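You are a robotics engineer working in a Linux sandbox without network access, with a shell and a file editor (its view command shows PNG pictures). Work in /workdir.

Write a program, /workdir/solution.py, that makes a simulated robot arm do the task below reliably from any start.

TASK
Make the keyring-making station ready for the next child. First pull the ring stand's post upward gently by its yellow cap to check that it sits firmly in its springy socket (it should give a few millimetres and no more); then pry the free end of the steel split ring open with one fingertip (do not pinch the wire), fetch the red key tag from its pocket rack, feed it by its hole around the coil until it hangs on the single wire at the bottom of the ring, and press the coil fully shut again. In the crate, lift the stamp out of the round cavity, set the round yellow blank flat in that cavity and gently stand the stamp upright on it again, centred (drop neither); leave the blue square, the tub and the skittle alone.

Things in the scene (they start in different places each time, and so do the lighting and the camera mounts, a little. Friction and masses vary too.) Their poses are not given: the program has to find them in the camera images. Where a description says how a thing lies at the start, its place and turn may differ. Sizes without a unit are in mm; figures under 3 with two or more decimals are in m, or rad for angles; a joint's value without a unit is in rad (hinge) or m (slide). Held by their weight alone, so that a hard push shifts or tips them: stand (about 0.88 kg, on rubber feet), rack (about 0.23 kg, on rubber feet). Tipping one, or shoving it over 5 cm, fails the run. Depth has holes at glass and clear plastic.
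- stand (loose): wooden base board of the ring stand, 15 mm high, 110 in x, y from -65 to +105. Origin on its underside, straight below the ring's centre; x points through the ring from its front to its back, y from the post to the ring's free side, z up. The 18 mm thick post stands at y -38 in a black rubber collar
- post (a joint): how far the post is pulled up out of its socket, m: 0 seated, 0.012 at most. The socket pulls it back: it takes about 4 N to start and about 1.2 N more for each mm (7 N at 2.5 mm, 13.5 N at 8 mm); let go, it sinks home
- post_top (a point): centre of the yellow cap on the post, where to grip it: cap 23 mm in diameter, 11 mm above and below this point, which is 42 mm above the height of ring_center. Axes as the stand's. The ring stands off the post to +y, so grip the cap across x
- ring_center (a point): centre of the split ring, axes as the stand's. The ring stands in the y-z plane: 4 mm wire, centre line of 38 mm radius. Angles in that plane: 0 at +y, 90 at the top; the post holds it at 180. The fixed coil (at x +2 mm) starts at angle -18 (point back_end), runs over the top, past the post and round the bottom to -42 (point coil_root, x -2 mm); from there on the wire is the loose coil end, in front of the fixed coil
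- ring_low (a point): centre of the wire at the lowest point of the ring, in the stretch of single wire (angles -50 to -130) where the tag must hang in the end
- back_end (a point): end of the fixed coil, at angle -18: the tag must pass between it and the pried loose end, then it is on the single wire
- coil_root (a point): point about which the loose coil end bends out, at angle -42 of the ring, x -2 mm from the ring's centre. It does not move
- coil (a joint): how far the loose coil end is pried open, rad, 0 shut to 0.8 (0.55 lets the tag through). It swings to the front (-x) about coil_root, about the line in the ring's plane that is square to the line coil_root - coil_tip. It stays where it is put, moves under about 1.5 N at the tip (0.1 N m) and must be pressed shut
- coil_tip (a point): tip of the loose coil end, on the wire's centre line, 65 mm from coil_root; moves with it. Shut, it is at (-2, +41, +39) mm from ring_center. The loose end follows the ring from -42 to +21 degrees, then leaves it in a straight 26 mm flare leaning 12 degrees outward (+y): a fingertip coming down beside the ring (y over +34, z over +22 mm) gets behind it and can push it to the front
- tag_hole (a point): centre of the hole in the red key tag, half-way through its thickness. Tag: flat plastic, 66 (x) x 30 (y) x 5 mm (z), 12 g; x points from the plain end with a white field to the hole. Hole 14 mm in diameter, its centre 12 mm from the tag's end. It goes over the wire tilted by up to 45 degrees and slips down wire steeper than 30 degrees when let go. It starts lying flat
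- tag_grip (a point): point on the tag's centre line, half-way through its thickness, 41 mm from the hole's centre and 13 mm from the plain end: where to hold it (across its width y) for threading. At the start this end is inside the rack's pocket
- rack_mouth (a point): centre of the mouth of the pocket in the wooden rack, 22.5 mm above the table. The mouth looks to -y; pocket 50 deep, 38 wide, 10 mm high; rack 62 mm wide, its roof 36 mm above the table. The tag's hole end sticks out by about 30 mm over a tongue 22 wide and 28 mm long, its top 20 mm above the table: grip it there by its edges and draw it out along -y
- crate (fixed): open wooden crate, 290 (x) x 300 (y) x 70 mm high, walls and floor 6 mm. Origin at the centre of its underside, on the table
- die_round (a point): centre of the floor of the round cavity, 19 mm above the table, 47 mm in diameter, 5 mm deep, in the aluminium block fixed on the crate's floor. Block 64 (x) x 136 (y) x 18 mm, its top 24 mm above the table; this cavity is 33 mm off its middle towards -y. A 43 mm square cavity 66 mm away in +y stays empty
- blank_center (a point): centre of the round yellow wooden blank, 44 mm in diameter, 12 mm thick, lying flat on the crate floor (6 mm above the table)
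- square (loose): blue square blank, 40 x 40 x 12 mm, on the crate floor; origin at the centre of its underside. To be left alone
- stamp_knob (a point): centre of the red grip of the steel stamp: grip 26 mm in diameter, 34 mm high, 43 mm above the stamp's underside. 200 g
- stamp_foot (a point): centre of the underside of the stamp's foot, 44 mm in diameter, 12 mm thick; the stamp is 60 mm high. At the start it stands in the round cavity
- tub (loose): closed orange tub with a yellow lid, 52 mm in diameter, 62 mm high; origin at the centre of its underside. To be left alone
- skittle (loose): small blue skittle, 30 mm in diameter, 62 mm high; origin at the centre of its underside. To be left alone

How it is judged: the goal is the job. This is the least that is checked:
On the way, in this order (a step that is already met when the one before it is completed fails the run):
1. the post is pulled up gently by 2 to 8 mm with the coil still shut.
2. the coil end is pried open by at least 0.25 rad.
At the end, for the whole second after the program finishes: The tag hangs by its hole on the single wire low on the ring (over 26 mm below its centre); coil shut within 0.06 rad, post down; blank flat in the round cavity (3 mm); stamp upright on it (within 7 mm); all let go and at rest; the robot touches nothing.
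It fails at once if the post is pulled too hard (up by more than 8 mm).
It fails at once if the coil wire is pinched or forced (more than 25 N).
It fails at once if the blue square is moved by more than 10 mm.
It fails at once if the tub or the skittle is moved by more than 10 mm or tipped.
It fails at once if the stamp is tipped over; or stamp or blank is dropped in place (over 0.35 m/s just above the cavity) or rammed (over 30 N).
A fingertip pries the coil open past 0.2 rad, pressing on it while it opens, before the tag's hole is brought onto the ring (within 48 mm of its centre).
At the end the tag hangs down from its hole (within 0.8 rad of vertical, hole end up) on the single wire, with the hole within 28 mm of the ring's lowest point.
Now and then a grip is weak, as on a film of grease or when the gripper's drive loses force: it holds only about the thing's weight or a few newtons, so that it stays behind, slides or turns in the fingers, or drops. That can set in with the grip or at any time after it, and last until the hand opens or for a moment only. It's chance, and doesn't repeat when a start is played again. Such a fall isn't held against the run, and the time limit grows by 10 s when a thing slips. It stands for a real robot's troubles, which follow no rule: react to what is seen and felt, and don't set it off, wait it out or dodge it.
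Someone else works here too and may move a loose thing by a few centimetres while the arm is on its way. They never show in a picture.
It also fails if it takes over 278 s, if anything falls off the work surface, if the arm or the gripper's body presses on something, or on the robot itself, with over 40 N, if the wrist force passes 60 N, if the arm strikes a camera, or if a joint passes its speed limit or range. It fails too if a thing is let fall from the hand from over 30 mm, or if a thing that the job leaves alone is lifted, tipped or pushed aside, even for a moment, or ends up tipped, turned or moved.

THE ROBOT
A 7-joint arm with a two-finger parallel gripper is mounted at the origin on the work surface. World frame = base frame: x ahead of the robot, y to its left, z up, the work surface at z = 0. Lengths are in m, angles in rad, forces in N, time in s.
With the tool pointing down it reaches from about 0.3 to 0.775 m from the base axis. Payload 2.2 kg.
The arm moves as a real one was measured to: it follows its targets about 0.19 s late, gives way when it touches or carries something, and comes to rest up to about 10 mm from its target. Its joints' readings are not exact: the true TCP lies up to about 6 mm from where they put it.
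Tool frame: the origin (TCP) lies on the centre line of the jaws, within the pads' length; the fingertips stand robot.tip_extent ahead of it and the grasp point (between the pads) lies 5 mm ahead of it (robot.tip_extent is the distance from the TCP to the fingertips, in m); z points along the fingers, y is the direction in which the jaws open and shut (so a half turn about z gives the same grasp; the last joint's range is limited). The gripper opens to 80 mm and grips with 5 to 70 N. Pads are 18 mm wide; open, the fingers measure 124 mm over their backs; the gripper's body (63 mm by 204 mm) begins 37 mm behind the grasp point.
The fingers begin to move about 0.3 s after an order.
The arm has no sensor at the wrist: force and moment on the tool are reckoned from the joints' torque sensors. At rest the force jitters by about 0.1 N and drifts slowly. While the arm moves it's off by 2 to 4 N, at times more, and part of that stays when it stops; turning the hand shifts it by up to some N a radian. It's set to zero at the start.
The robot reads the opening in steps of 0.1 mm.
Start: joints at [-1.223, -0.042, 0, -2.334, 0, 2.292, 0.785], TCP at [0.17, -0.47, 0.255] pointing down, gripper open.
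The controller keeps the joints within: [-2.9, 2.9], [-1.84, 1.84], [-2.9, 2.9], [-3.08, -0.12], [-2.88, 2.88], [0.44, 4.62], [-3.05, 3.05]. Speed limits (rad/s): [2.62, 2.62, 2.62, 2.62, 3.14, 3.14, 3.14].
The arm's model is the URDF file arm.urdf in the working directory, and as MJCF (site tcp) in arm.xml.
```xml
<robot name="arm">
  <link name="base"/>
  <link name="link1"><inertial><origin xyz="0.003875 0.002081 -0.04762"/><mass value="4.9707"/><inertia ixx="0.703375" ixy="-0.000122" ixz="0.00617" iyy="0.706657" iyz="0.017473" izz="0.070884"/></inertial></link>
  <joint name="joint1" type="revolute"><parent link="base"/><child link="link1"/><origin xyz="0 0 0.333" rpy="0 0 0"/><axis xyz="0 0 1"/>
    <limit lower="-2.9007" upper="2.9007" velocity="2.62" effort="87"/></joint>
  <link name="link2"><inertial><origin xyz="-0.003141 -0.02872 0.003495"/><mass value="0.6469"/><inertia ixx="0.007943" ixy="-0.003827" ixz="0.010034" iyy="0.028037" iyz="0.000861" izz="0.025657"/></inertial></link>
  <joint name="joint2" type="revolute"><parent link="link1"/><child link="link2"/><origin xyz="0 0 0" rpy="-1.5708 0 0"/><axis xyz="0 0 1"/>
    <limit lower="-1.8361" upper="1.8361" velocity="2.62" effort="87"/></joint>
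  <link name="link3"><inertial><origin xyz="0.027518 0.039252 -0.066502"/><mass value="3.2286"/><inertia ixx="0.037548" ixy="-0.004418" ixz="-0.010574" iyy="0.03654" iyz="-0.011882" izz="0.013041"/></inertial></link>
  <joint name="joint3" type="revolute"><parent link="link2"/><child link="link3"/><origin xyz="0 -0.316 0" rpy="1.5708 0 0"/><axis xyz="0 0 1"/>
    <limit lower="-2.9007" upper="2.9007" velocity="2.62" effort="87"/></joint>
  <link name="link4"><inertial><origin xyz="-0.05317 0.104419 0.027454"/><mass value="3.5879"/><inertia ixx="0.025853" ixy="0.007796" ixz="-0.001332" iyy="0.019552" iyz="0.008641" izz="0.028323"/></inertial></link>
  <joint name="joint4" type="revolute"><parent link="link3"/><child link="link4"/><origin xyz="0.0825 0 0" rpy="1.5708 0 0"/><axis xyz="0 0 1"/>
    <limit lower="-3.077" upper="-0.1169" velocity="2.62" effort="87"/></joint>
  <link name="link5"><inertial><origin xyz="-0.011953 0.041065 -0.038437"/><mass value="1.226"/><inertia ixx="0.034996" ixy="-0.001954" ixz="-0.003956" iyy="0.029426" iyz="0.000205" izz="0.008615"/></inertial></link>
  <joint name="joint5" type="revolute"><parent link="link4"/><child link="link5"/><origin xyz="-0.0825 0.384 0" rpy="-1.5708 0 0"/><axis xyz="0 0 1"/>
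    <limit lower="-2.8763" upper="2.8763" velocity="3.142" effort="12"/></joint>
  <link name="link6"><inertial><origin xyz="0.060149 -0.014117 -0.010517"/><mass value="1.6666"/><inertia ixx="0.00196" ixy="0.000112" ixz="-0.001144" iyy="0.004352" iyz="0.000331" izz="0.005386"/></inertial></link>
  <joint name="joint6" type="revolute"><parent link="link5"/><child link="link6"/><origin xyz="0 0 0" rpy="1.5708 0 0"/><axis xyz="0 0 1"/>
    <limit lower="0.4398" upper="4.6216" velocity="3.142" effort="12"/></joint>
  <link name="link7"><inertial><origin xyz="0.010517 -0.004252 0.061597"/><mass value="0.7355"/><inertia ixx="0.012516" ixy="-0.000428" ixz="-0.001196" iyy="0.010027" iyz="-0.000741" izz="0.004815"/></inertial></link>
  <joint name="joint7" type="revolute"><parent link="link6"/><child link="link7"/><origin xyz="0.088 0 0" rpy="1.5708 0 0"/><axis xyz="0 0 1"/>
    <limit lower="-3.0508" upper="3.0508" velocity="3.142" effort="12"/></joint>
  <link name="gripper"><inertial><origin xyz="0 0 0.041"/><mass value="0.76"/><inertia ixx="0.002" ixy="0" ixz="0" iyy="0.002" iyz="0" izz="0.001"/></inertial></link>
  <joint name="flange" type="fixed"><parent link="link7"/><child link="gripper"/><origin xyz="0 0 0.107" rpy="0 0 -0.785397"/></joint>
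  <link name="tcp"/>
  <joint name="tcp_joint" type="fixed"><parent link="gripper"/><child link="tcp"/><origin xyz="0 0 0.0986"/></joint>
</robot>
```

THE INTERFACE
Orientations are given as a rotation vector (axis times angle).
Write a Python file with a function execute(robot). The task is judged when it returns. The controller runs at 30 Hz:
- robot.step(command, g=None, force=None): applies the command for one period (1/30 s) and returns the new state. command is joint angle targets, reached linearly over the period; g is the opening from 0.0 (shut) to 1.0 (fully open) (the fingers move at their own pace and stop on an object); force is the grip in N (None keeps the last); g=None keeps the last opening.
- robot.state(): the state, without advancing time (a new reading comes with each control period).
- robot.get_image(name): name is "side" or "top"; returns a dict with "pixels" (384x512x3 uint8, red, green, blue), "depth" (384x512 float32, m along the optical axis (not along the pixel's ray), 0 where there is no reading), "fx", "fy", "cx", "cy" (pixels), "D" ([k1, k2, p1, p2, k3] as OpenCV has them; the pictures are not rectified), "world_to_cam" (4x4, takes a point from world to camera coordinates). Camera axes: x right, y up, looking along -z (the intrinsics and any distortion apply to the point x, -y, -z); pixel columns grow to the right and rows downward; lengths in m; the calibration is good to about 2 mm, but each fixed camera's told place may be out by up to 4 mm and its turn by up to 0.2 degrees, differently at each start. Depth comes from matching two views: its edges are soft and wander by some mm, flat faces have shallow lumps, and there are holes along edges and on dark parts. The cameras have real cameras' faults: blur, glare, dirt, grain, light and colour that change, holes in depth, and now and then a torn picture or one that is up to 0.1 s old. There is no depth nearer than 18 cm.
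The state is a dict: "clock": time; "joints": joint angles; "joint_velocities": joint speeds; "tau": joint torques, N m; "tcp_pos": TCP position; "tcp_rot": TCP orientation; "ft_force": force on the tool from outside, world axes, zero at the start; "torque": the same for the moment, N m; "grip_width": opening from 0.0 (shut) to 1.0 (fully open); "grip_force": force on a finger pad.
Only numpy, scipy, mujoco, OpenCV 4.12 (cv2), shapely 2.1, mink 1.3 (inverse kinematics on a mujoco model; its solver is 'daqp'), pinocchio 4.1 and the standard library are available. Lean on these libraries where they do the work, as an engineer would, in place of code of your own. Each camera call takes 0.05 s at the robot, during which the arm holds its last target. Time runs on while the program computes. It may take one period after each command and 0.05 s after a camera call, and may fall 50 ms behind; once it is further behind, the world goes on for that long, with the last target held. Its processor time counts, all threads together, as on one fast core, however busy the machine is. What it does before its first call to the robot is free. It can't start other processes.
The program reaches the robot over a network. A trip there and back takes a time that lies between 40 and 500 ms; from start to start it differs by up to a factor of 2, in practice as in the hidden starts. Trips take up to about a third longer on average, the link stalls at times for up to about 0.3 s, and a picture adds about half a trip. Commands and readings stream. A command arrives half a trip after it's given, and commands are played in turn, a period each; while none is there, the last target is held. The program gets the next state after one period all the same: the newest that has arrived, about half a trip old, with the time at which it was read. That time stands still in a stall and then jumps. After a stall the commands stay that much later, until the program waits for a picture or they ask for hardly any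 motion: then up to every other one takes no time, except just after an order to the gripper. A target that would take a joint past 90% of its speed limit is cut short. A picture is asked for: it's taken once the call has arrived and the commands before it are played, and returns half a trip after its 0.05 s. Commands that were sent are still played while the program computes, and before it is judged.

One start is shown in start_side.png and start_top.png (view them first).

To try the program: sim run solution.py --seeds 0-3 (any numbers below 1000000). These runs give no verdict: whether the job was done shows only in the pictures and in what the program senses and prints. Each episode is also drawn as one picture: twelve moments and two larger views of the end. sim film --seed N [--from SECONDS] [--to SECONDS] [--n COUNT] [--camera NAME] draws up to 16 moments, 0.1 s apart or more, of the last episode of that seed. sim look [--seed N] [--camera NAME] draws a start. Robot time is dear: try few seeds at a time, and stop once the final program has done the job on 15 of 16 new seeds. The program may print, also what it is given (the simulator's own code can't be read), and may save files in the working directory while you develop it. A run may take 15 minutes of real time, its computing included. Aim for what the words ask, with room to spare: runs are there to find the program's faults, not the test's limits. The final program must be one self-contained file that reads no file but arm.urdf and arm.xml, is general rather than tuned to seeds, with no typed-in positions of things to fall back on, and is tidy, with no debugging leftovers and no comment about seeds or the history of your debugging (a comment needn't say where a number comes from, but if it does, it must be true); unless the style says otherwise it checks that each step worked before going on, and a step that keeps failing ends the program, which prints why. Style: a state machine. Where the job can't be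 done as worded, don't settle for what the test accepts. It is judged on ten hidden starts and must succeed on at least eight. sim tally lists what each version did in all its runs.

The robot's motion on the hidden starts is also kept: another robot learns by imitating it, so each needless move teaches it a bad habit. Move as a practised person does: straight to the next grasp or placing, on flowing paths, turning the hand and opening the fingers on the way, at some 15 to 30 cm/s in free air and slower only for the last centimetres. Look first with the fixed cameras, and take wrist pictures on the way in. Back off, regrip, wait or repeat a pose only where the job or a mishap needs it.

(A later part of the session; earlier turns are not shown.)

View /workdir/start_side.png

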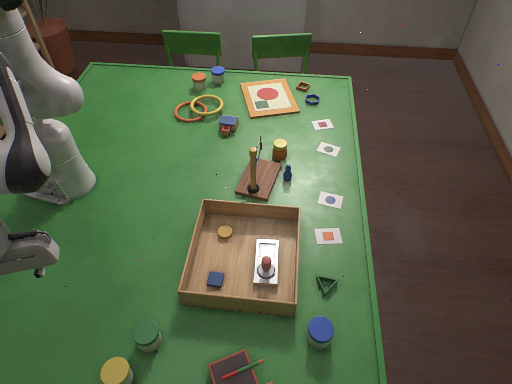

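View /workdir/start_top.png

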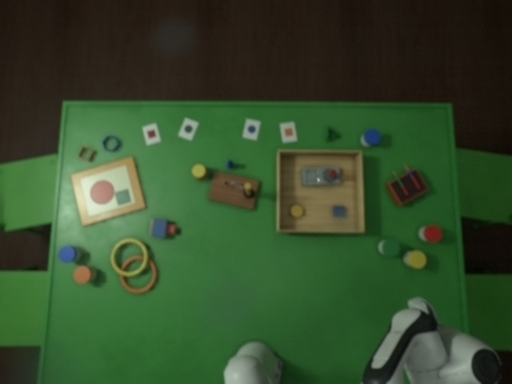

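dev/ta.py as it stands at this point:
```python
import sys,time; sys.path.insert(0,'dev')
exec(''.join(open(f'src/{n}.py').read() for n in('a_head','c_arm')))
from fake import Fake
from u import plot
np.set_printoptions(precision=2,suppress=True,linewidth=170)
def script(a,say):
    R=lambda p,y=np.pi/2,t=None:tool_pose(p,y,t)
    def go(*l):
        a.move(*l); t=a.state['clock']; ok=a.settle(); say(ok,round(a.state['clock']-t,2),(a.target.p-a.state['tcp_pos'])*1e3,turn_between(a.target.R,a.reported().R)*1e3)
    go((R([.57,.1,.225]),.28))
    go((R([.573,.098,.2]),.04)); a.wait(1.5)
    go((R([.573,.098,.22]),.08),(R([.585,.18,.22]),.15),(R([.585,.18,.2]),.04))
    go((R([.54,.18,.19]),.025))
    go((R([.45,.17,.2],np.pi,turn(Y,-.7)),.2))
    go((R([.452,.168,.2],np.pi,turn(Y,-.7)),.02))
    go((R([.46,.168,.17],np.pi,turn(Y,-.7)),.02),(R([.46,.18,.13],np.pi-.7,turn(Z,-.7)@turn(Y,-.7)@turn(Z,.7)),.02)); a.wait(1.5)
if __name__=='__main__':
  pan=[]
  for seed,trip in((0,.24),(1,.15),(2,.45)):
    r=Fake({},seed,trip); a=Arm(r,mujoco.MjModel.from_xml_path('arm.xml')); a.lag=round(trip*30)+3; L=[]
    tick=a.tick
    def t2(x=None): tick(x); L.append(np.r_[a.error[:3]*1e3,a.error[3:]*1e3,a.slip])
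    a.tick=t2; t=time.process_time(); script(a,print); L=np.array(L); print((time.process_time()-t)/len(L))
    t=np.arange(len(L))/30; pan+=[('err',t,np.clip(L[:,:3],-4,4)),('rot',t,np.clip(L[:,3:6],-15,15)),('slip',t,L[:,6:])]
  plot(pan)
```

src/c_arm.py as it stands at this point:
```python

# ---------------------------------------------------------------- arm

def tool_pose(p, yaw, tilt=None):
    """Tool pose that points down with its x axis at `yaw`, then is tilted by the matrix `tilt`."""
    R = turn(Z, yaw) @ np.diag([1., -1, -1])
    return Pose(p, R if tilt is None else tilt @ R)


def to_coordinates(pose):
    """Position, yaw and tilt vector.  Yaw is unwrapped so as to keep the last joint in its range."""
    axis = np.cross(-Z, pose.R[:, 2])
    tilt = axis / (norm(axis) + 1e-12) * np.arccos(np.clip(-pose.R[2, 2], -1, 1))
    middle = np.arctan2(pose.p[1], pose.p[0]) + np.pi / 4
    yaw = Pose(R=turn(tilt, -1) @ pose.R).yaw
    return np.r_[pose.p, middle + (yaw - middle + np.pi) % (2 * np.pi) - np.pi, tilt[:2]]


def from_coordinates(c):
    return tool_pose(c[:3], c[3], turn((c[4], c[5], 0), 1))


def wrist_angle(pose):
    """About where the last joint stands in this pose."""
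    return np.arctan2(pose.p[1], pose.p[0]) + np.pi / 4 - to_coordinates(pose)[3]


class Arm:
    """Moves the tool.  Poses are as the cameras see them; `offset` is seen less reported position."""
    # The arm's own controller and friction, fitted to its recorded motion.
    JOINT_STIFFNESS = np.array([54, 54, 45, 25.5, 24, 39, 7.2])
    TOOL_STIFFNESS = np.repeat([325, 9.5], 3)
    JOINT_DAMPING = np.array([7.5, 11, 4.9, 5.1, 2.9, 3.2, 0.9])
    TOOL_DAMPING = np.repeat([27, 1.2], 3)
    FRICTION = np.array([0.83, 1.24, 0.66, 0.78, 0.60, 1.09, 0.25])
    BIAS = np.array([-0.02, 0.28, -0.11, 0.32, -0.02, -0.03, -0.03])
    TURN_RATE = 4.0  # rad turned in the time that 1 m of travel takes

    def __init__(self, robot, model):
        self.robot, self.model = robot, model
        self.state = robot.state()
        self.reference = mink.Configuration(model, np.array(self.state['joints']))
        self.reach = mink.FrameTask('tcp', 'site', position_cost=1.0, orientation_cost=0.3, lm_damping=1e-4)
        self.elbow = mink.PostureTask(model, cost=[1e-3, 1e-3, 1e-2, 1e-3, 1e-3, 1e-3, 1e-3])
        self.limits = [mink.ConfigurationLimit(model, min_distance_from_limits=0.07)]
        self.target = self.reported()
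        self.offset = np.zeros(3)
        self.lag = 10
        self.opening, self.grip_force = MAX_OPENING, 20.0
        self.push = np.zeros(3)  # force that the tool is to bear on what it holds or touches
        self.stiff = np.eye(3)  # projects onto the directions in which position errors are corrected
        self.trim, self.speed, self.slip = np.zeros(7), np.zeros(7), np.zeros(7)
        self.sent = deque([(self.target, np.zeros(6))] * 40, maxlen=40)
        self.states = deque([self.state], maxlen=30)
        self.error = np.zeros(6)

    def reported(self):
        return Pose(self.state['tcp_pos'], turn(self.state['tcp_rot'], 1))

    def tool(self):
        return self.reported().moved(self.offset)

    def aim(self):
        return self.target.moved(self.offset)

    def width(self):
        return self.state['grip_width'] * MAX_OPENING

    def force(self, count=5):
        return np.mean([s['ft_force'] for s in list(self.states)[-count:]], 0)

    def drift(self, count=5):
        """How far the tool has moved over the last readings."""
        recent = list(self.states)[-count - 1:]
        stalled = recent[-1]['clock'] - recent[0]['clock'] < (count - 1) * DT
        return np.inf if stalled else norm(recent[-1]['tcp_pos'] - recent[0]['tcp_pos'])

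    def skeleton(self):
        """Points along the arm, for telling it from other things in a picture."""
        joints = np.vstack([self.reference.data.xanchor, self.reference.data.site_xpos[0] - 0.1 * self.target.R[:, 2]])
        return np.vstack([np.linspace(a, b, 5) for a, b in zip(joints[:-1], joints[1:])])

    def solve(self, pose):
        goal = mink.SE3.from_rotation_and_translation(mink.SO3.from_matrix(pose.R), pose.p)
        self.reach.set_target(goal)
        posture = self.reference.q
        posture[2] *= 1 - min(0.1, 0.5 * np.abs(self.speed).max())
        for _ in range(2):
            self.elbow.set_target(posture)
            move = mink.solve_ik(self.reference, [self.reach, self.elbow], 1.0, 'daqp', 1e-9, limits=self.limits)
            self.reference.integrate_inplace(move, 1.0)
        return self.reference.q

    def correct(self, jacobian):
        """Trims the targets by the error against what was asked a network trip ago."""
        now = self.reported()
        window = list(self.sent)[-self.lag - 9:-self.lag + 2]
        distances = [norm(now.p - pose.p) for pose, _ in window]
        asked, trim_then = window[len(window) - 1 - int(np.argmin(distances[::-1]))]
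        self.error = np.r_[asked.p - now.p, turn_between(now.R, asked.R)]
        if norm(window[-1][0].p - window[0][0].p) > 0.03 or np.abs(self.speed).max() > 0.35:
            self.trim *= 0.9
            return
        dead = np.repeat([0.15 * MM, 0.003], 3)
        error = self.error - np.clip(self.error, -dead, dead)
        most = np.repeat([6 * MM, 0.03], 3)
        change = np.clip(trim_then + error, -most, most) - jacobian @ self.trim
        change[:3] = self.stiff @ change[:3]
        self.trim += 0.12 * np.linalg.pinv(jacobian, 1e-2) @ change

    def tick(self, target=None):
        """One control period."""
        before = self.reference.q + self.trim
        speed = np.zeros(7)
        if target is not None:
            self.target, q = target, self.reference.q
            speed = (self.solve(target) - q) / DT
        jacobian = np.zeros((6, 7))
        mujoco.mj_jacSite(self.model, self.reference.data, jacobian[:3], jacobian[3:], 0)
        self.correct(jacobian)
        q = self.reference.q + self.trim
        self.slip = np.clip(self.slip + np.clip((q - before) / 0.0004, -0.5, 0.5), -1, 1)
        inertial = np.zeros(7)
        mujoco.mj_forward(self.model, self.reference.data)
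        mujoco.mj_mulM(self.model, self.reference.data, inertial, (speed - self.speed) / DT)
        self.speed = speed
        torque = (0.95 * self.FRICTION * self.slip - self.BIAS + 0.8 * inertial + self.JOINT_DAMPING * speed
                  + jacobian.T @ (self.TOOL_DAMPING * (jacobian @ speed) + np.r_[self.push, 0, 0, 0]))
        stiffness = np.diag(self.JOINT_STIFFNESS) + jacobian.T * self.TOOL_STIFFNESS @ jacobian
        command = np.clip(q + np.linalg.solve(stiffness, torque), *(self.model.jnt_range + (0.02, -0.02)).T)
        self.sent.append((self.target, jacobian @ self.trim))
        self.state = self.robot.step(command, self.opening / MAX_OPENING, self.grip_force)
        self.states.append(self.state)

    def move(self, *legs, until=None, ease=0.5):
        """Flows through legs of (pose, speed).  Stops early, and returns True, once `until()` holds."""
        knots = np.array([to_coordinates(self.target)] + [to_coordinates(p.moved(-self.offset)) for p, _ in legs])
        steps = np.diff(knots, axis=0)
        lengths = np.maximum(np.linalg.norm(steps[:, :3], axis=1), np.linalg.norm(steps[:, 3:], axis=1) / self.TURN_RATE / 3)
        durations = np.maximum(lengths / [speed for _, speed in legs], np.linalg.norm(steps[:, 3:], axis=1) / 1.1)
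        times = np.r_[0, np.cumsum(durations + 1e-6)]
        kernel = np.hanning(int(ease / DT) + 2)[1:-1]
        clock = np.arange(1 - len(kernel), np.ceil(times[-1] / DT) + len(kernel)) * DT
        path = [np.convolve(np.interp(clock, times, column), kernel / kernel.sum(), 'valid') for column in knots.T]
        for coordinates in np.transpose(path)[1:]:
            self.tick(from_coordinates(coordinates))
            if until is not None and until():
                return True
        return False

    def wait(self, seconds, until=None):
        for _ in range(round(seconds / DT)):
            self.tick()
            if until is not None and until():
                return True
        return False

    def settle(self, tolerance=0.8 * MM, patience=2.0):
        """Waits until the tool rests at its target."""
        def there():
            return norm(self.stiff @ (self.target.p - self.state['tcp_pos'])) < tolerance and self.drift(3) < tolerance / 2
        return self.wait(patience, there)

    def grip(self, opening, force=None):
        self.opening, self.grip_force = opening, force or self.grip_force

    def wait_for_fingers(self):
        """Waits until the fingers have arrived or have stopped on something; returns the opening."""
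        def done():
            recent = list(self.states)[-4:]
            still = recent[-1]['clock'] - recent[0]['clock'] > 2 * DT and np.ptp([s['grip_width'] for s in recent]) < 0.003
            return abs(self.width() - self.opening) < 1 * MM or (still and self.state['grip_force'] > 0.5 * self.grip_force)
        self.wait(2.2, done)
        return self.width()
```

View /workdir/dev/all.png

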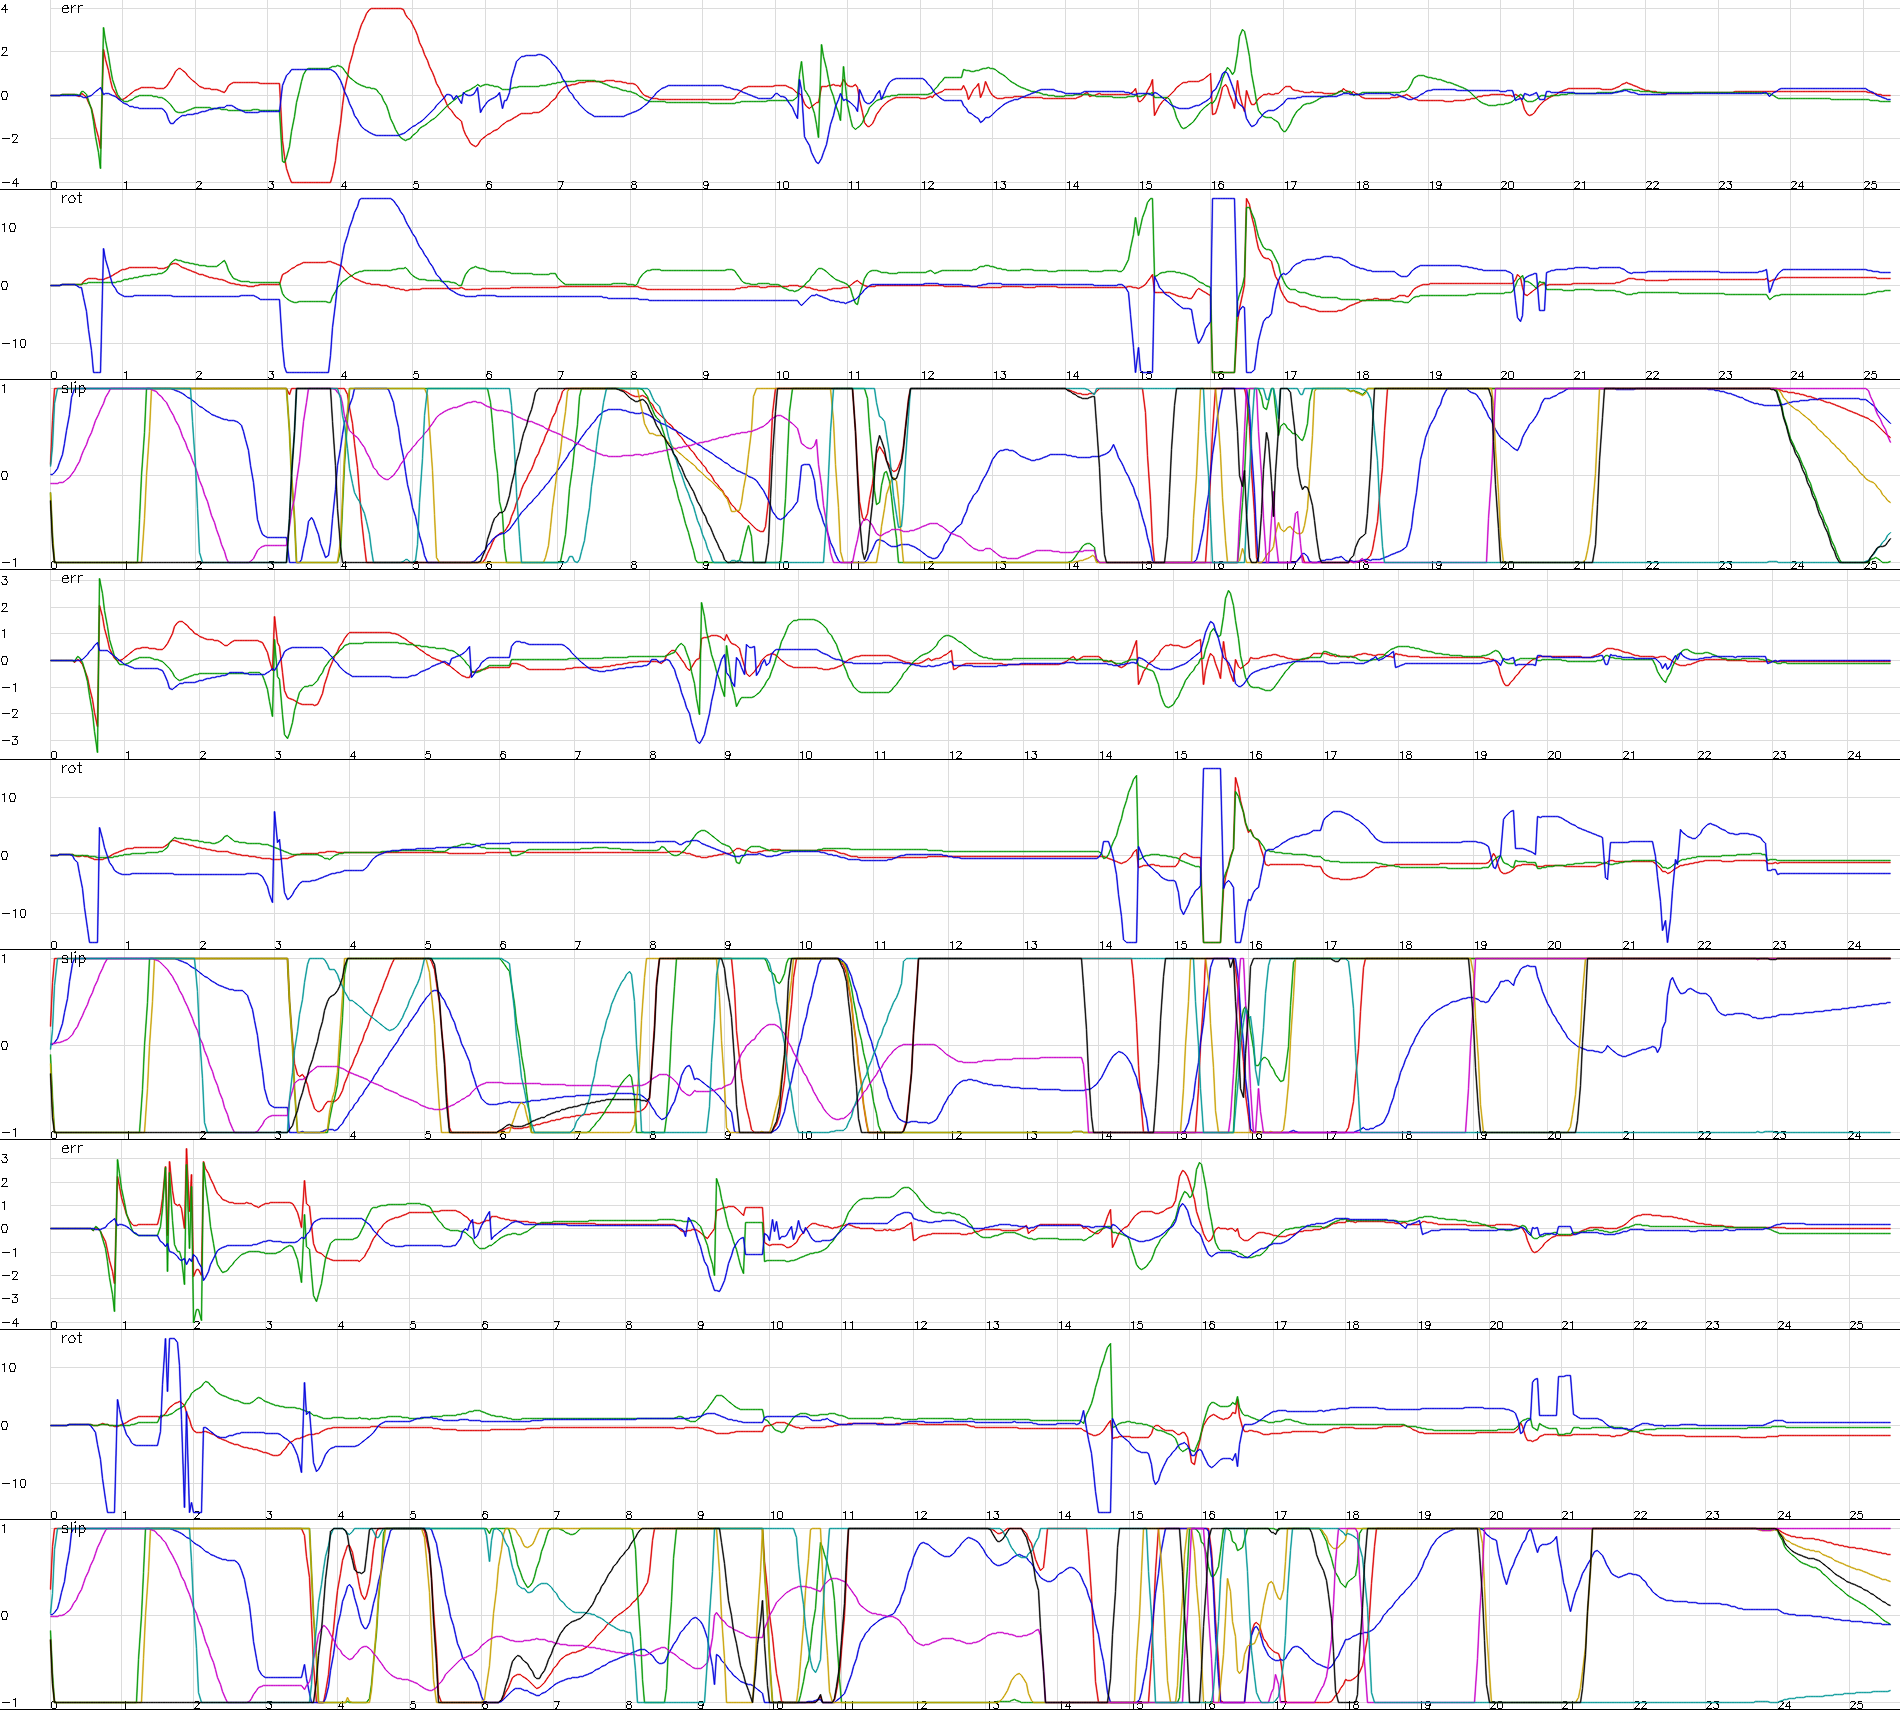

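```bash
cd /workdir; python - <<'E'
s=open('src/c_arm.py').read()
s=s.replace("""        asked, trim_then = window[len(window) - 1 - int(np.argmin(distances[::-1]))]
""","""        asked, trim_then = window[len(window) - 1 - int(np.argmin(distances[::-1]))][0], self.sent[-self.lag - 4][1]
""")
s=s.replace("""        if norm(window[-1][0].p - window[0][0].p) > 0.03 or np.abs(self.speed).max() > 0.35:
            self.trim *= 0.9
            return
""","""        hurried = norm(self.target.p - window[0][0].p) > 0.045 or np.abs(self.speed).max() > 0.35
        if hurried or self.drift(2) > 2 * MM:
            self.trim *= 0.95 if hurried else 1
            return
""")
s=s.replace("""+ 0.8 * inertial + self.JOINT_DAMPING * speed
                  + jacobian.T @ (self.TOOL_DAMPING * (jacobian @ speed) + np.r_[self.push, 0, 0, 0]))""","""+ jacobian[:3].T @ self.push
                  + 0.8 * (inertial + self.JOINT_DAMPING * speed + jacobian.T * self.TOOL_DAMPING @ jacobian @ speed))""")
s=s.replace("(count - 1) * DT","(count - 0.7) * DT")
open('src/c_arm.py','w').write(s)
E
export OMP_NUM_THREADS=1 OPENBLAS_NUM_THREADS=1;  python dev/ta.py
```

View /workdir/dev/all.png

```text
False 2.13 [ 0.59 -0.46 -0.32] [-1.59 -2.98 -4.83]
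True 0.3 [ 0.24 -0.08  0.1 ] [-1.75 -2.47 -2.95]
True 0.27 [-0.09 -0.34 -0.13] [-1.53 -2.7  -0.5 ]
True 0.37 [-0.6   0.17 -0.33] [-1.18 -3.   -0.6 ]
True 0.37 [-0.2  -0.67 -0.32] [ 0.38 -1.31 -0.89]
True 0.33 [-0.    0.22 -0.36] [ 2.59  0.38 -0.48]
True 0.2 [ 0.13 -0.14 -0.21] [-0.4 -1.5  1.6]
0.0015096286914285711
True 0.4 [ 0.3  -0.43 -0.41] [ 1.65 -1.22 -0.07]
True 0.23 [-0.05  0.   -0.08] [ 0.95 -0.82  0.04]
True 0.2 [ 0.08 -0.41 -0.23] [ 1.05 -0.56  1.3 ]
True 0.17 [-0.25  0.15  0.01] [ 0.78 -0.3   0.76]
True 0.27 [-0.3  -0.55  0.01] [ 0.92  1.18 -0.25]
True 0.17 [ 0.34 -0.13 -0.57] [ 0.94 -0.22 -1.63]
True 0.27 [-0.06 -0.08 -0.35] [ 1.12 -0.84  7.61]
0.0015533012106918238
True 0.97 [ 0.57  0.11 -0.47] [ 2.02 -2.47 -0.05]
True 0.5 [-0.18 -0.17 -0.27] [ 1.04 -1.35  0.24]
True 0.47 [ 0.15 -0.14 -0.47] [ 1.04 -1.11  0.08]
True 0.73 [-0.22  0.07  0.08] [ 0.95 -0.71  0.06]
True 0.53 [-0.04 -0.52 -0.31] [ 2.29  1.35 -0.26]
True 1.03 [ 0.71 -0.02 -0.35] [ 0.63 -0.29 -0.43]
True 0.4 [ 0.07  0.1  -0.35] [2.38 0.24 7.26]
0.00149894575
```

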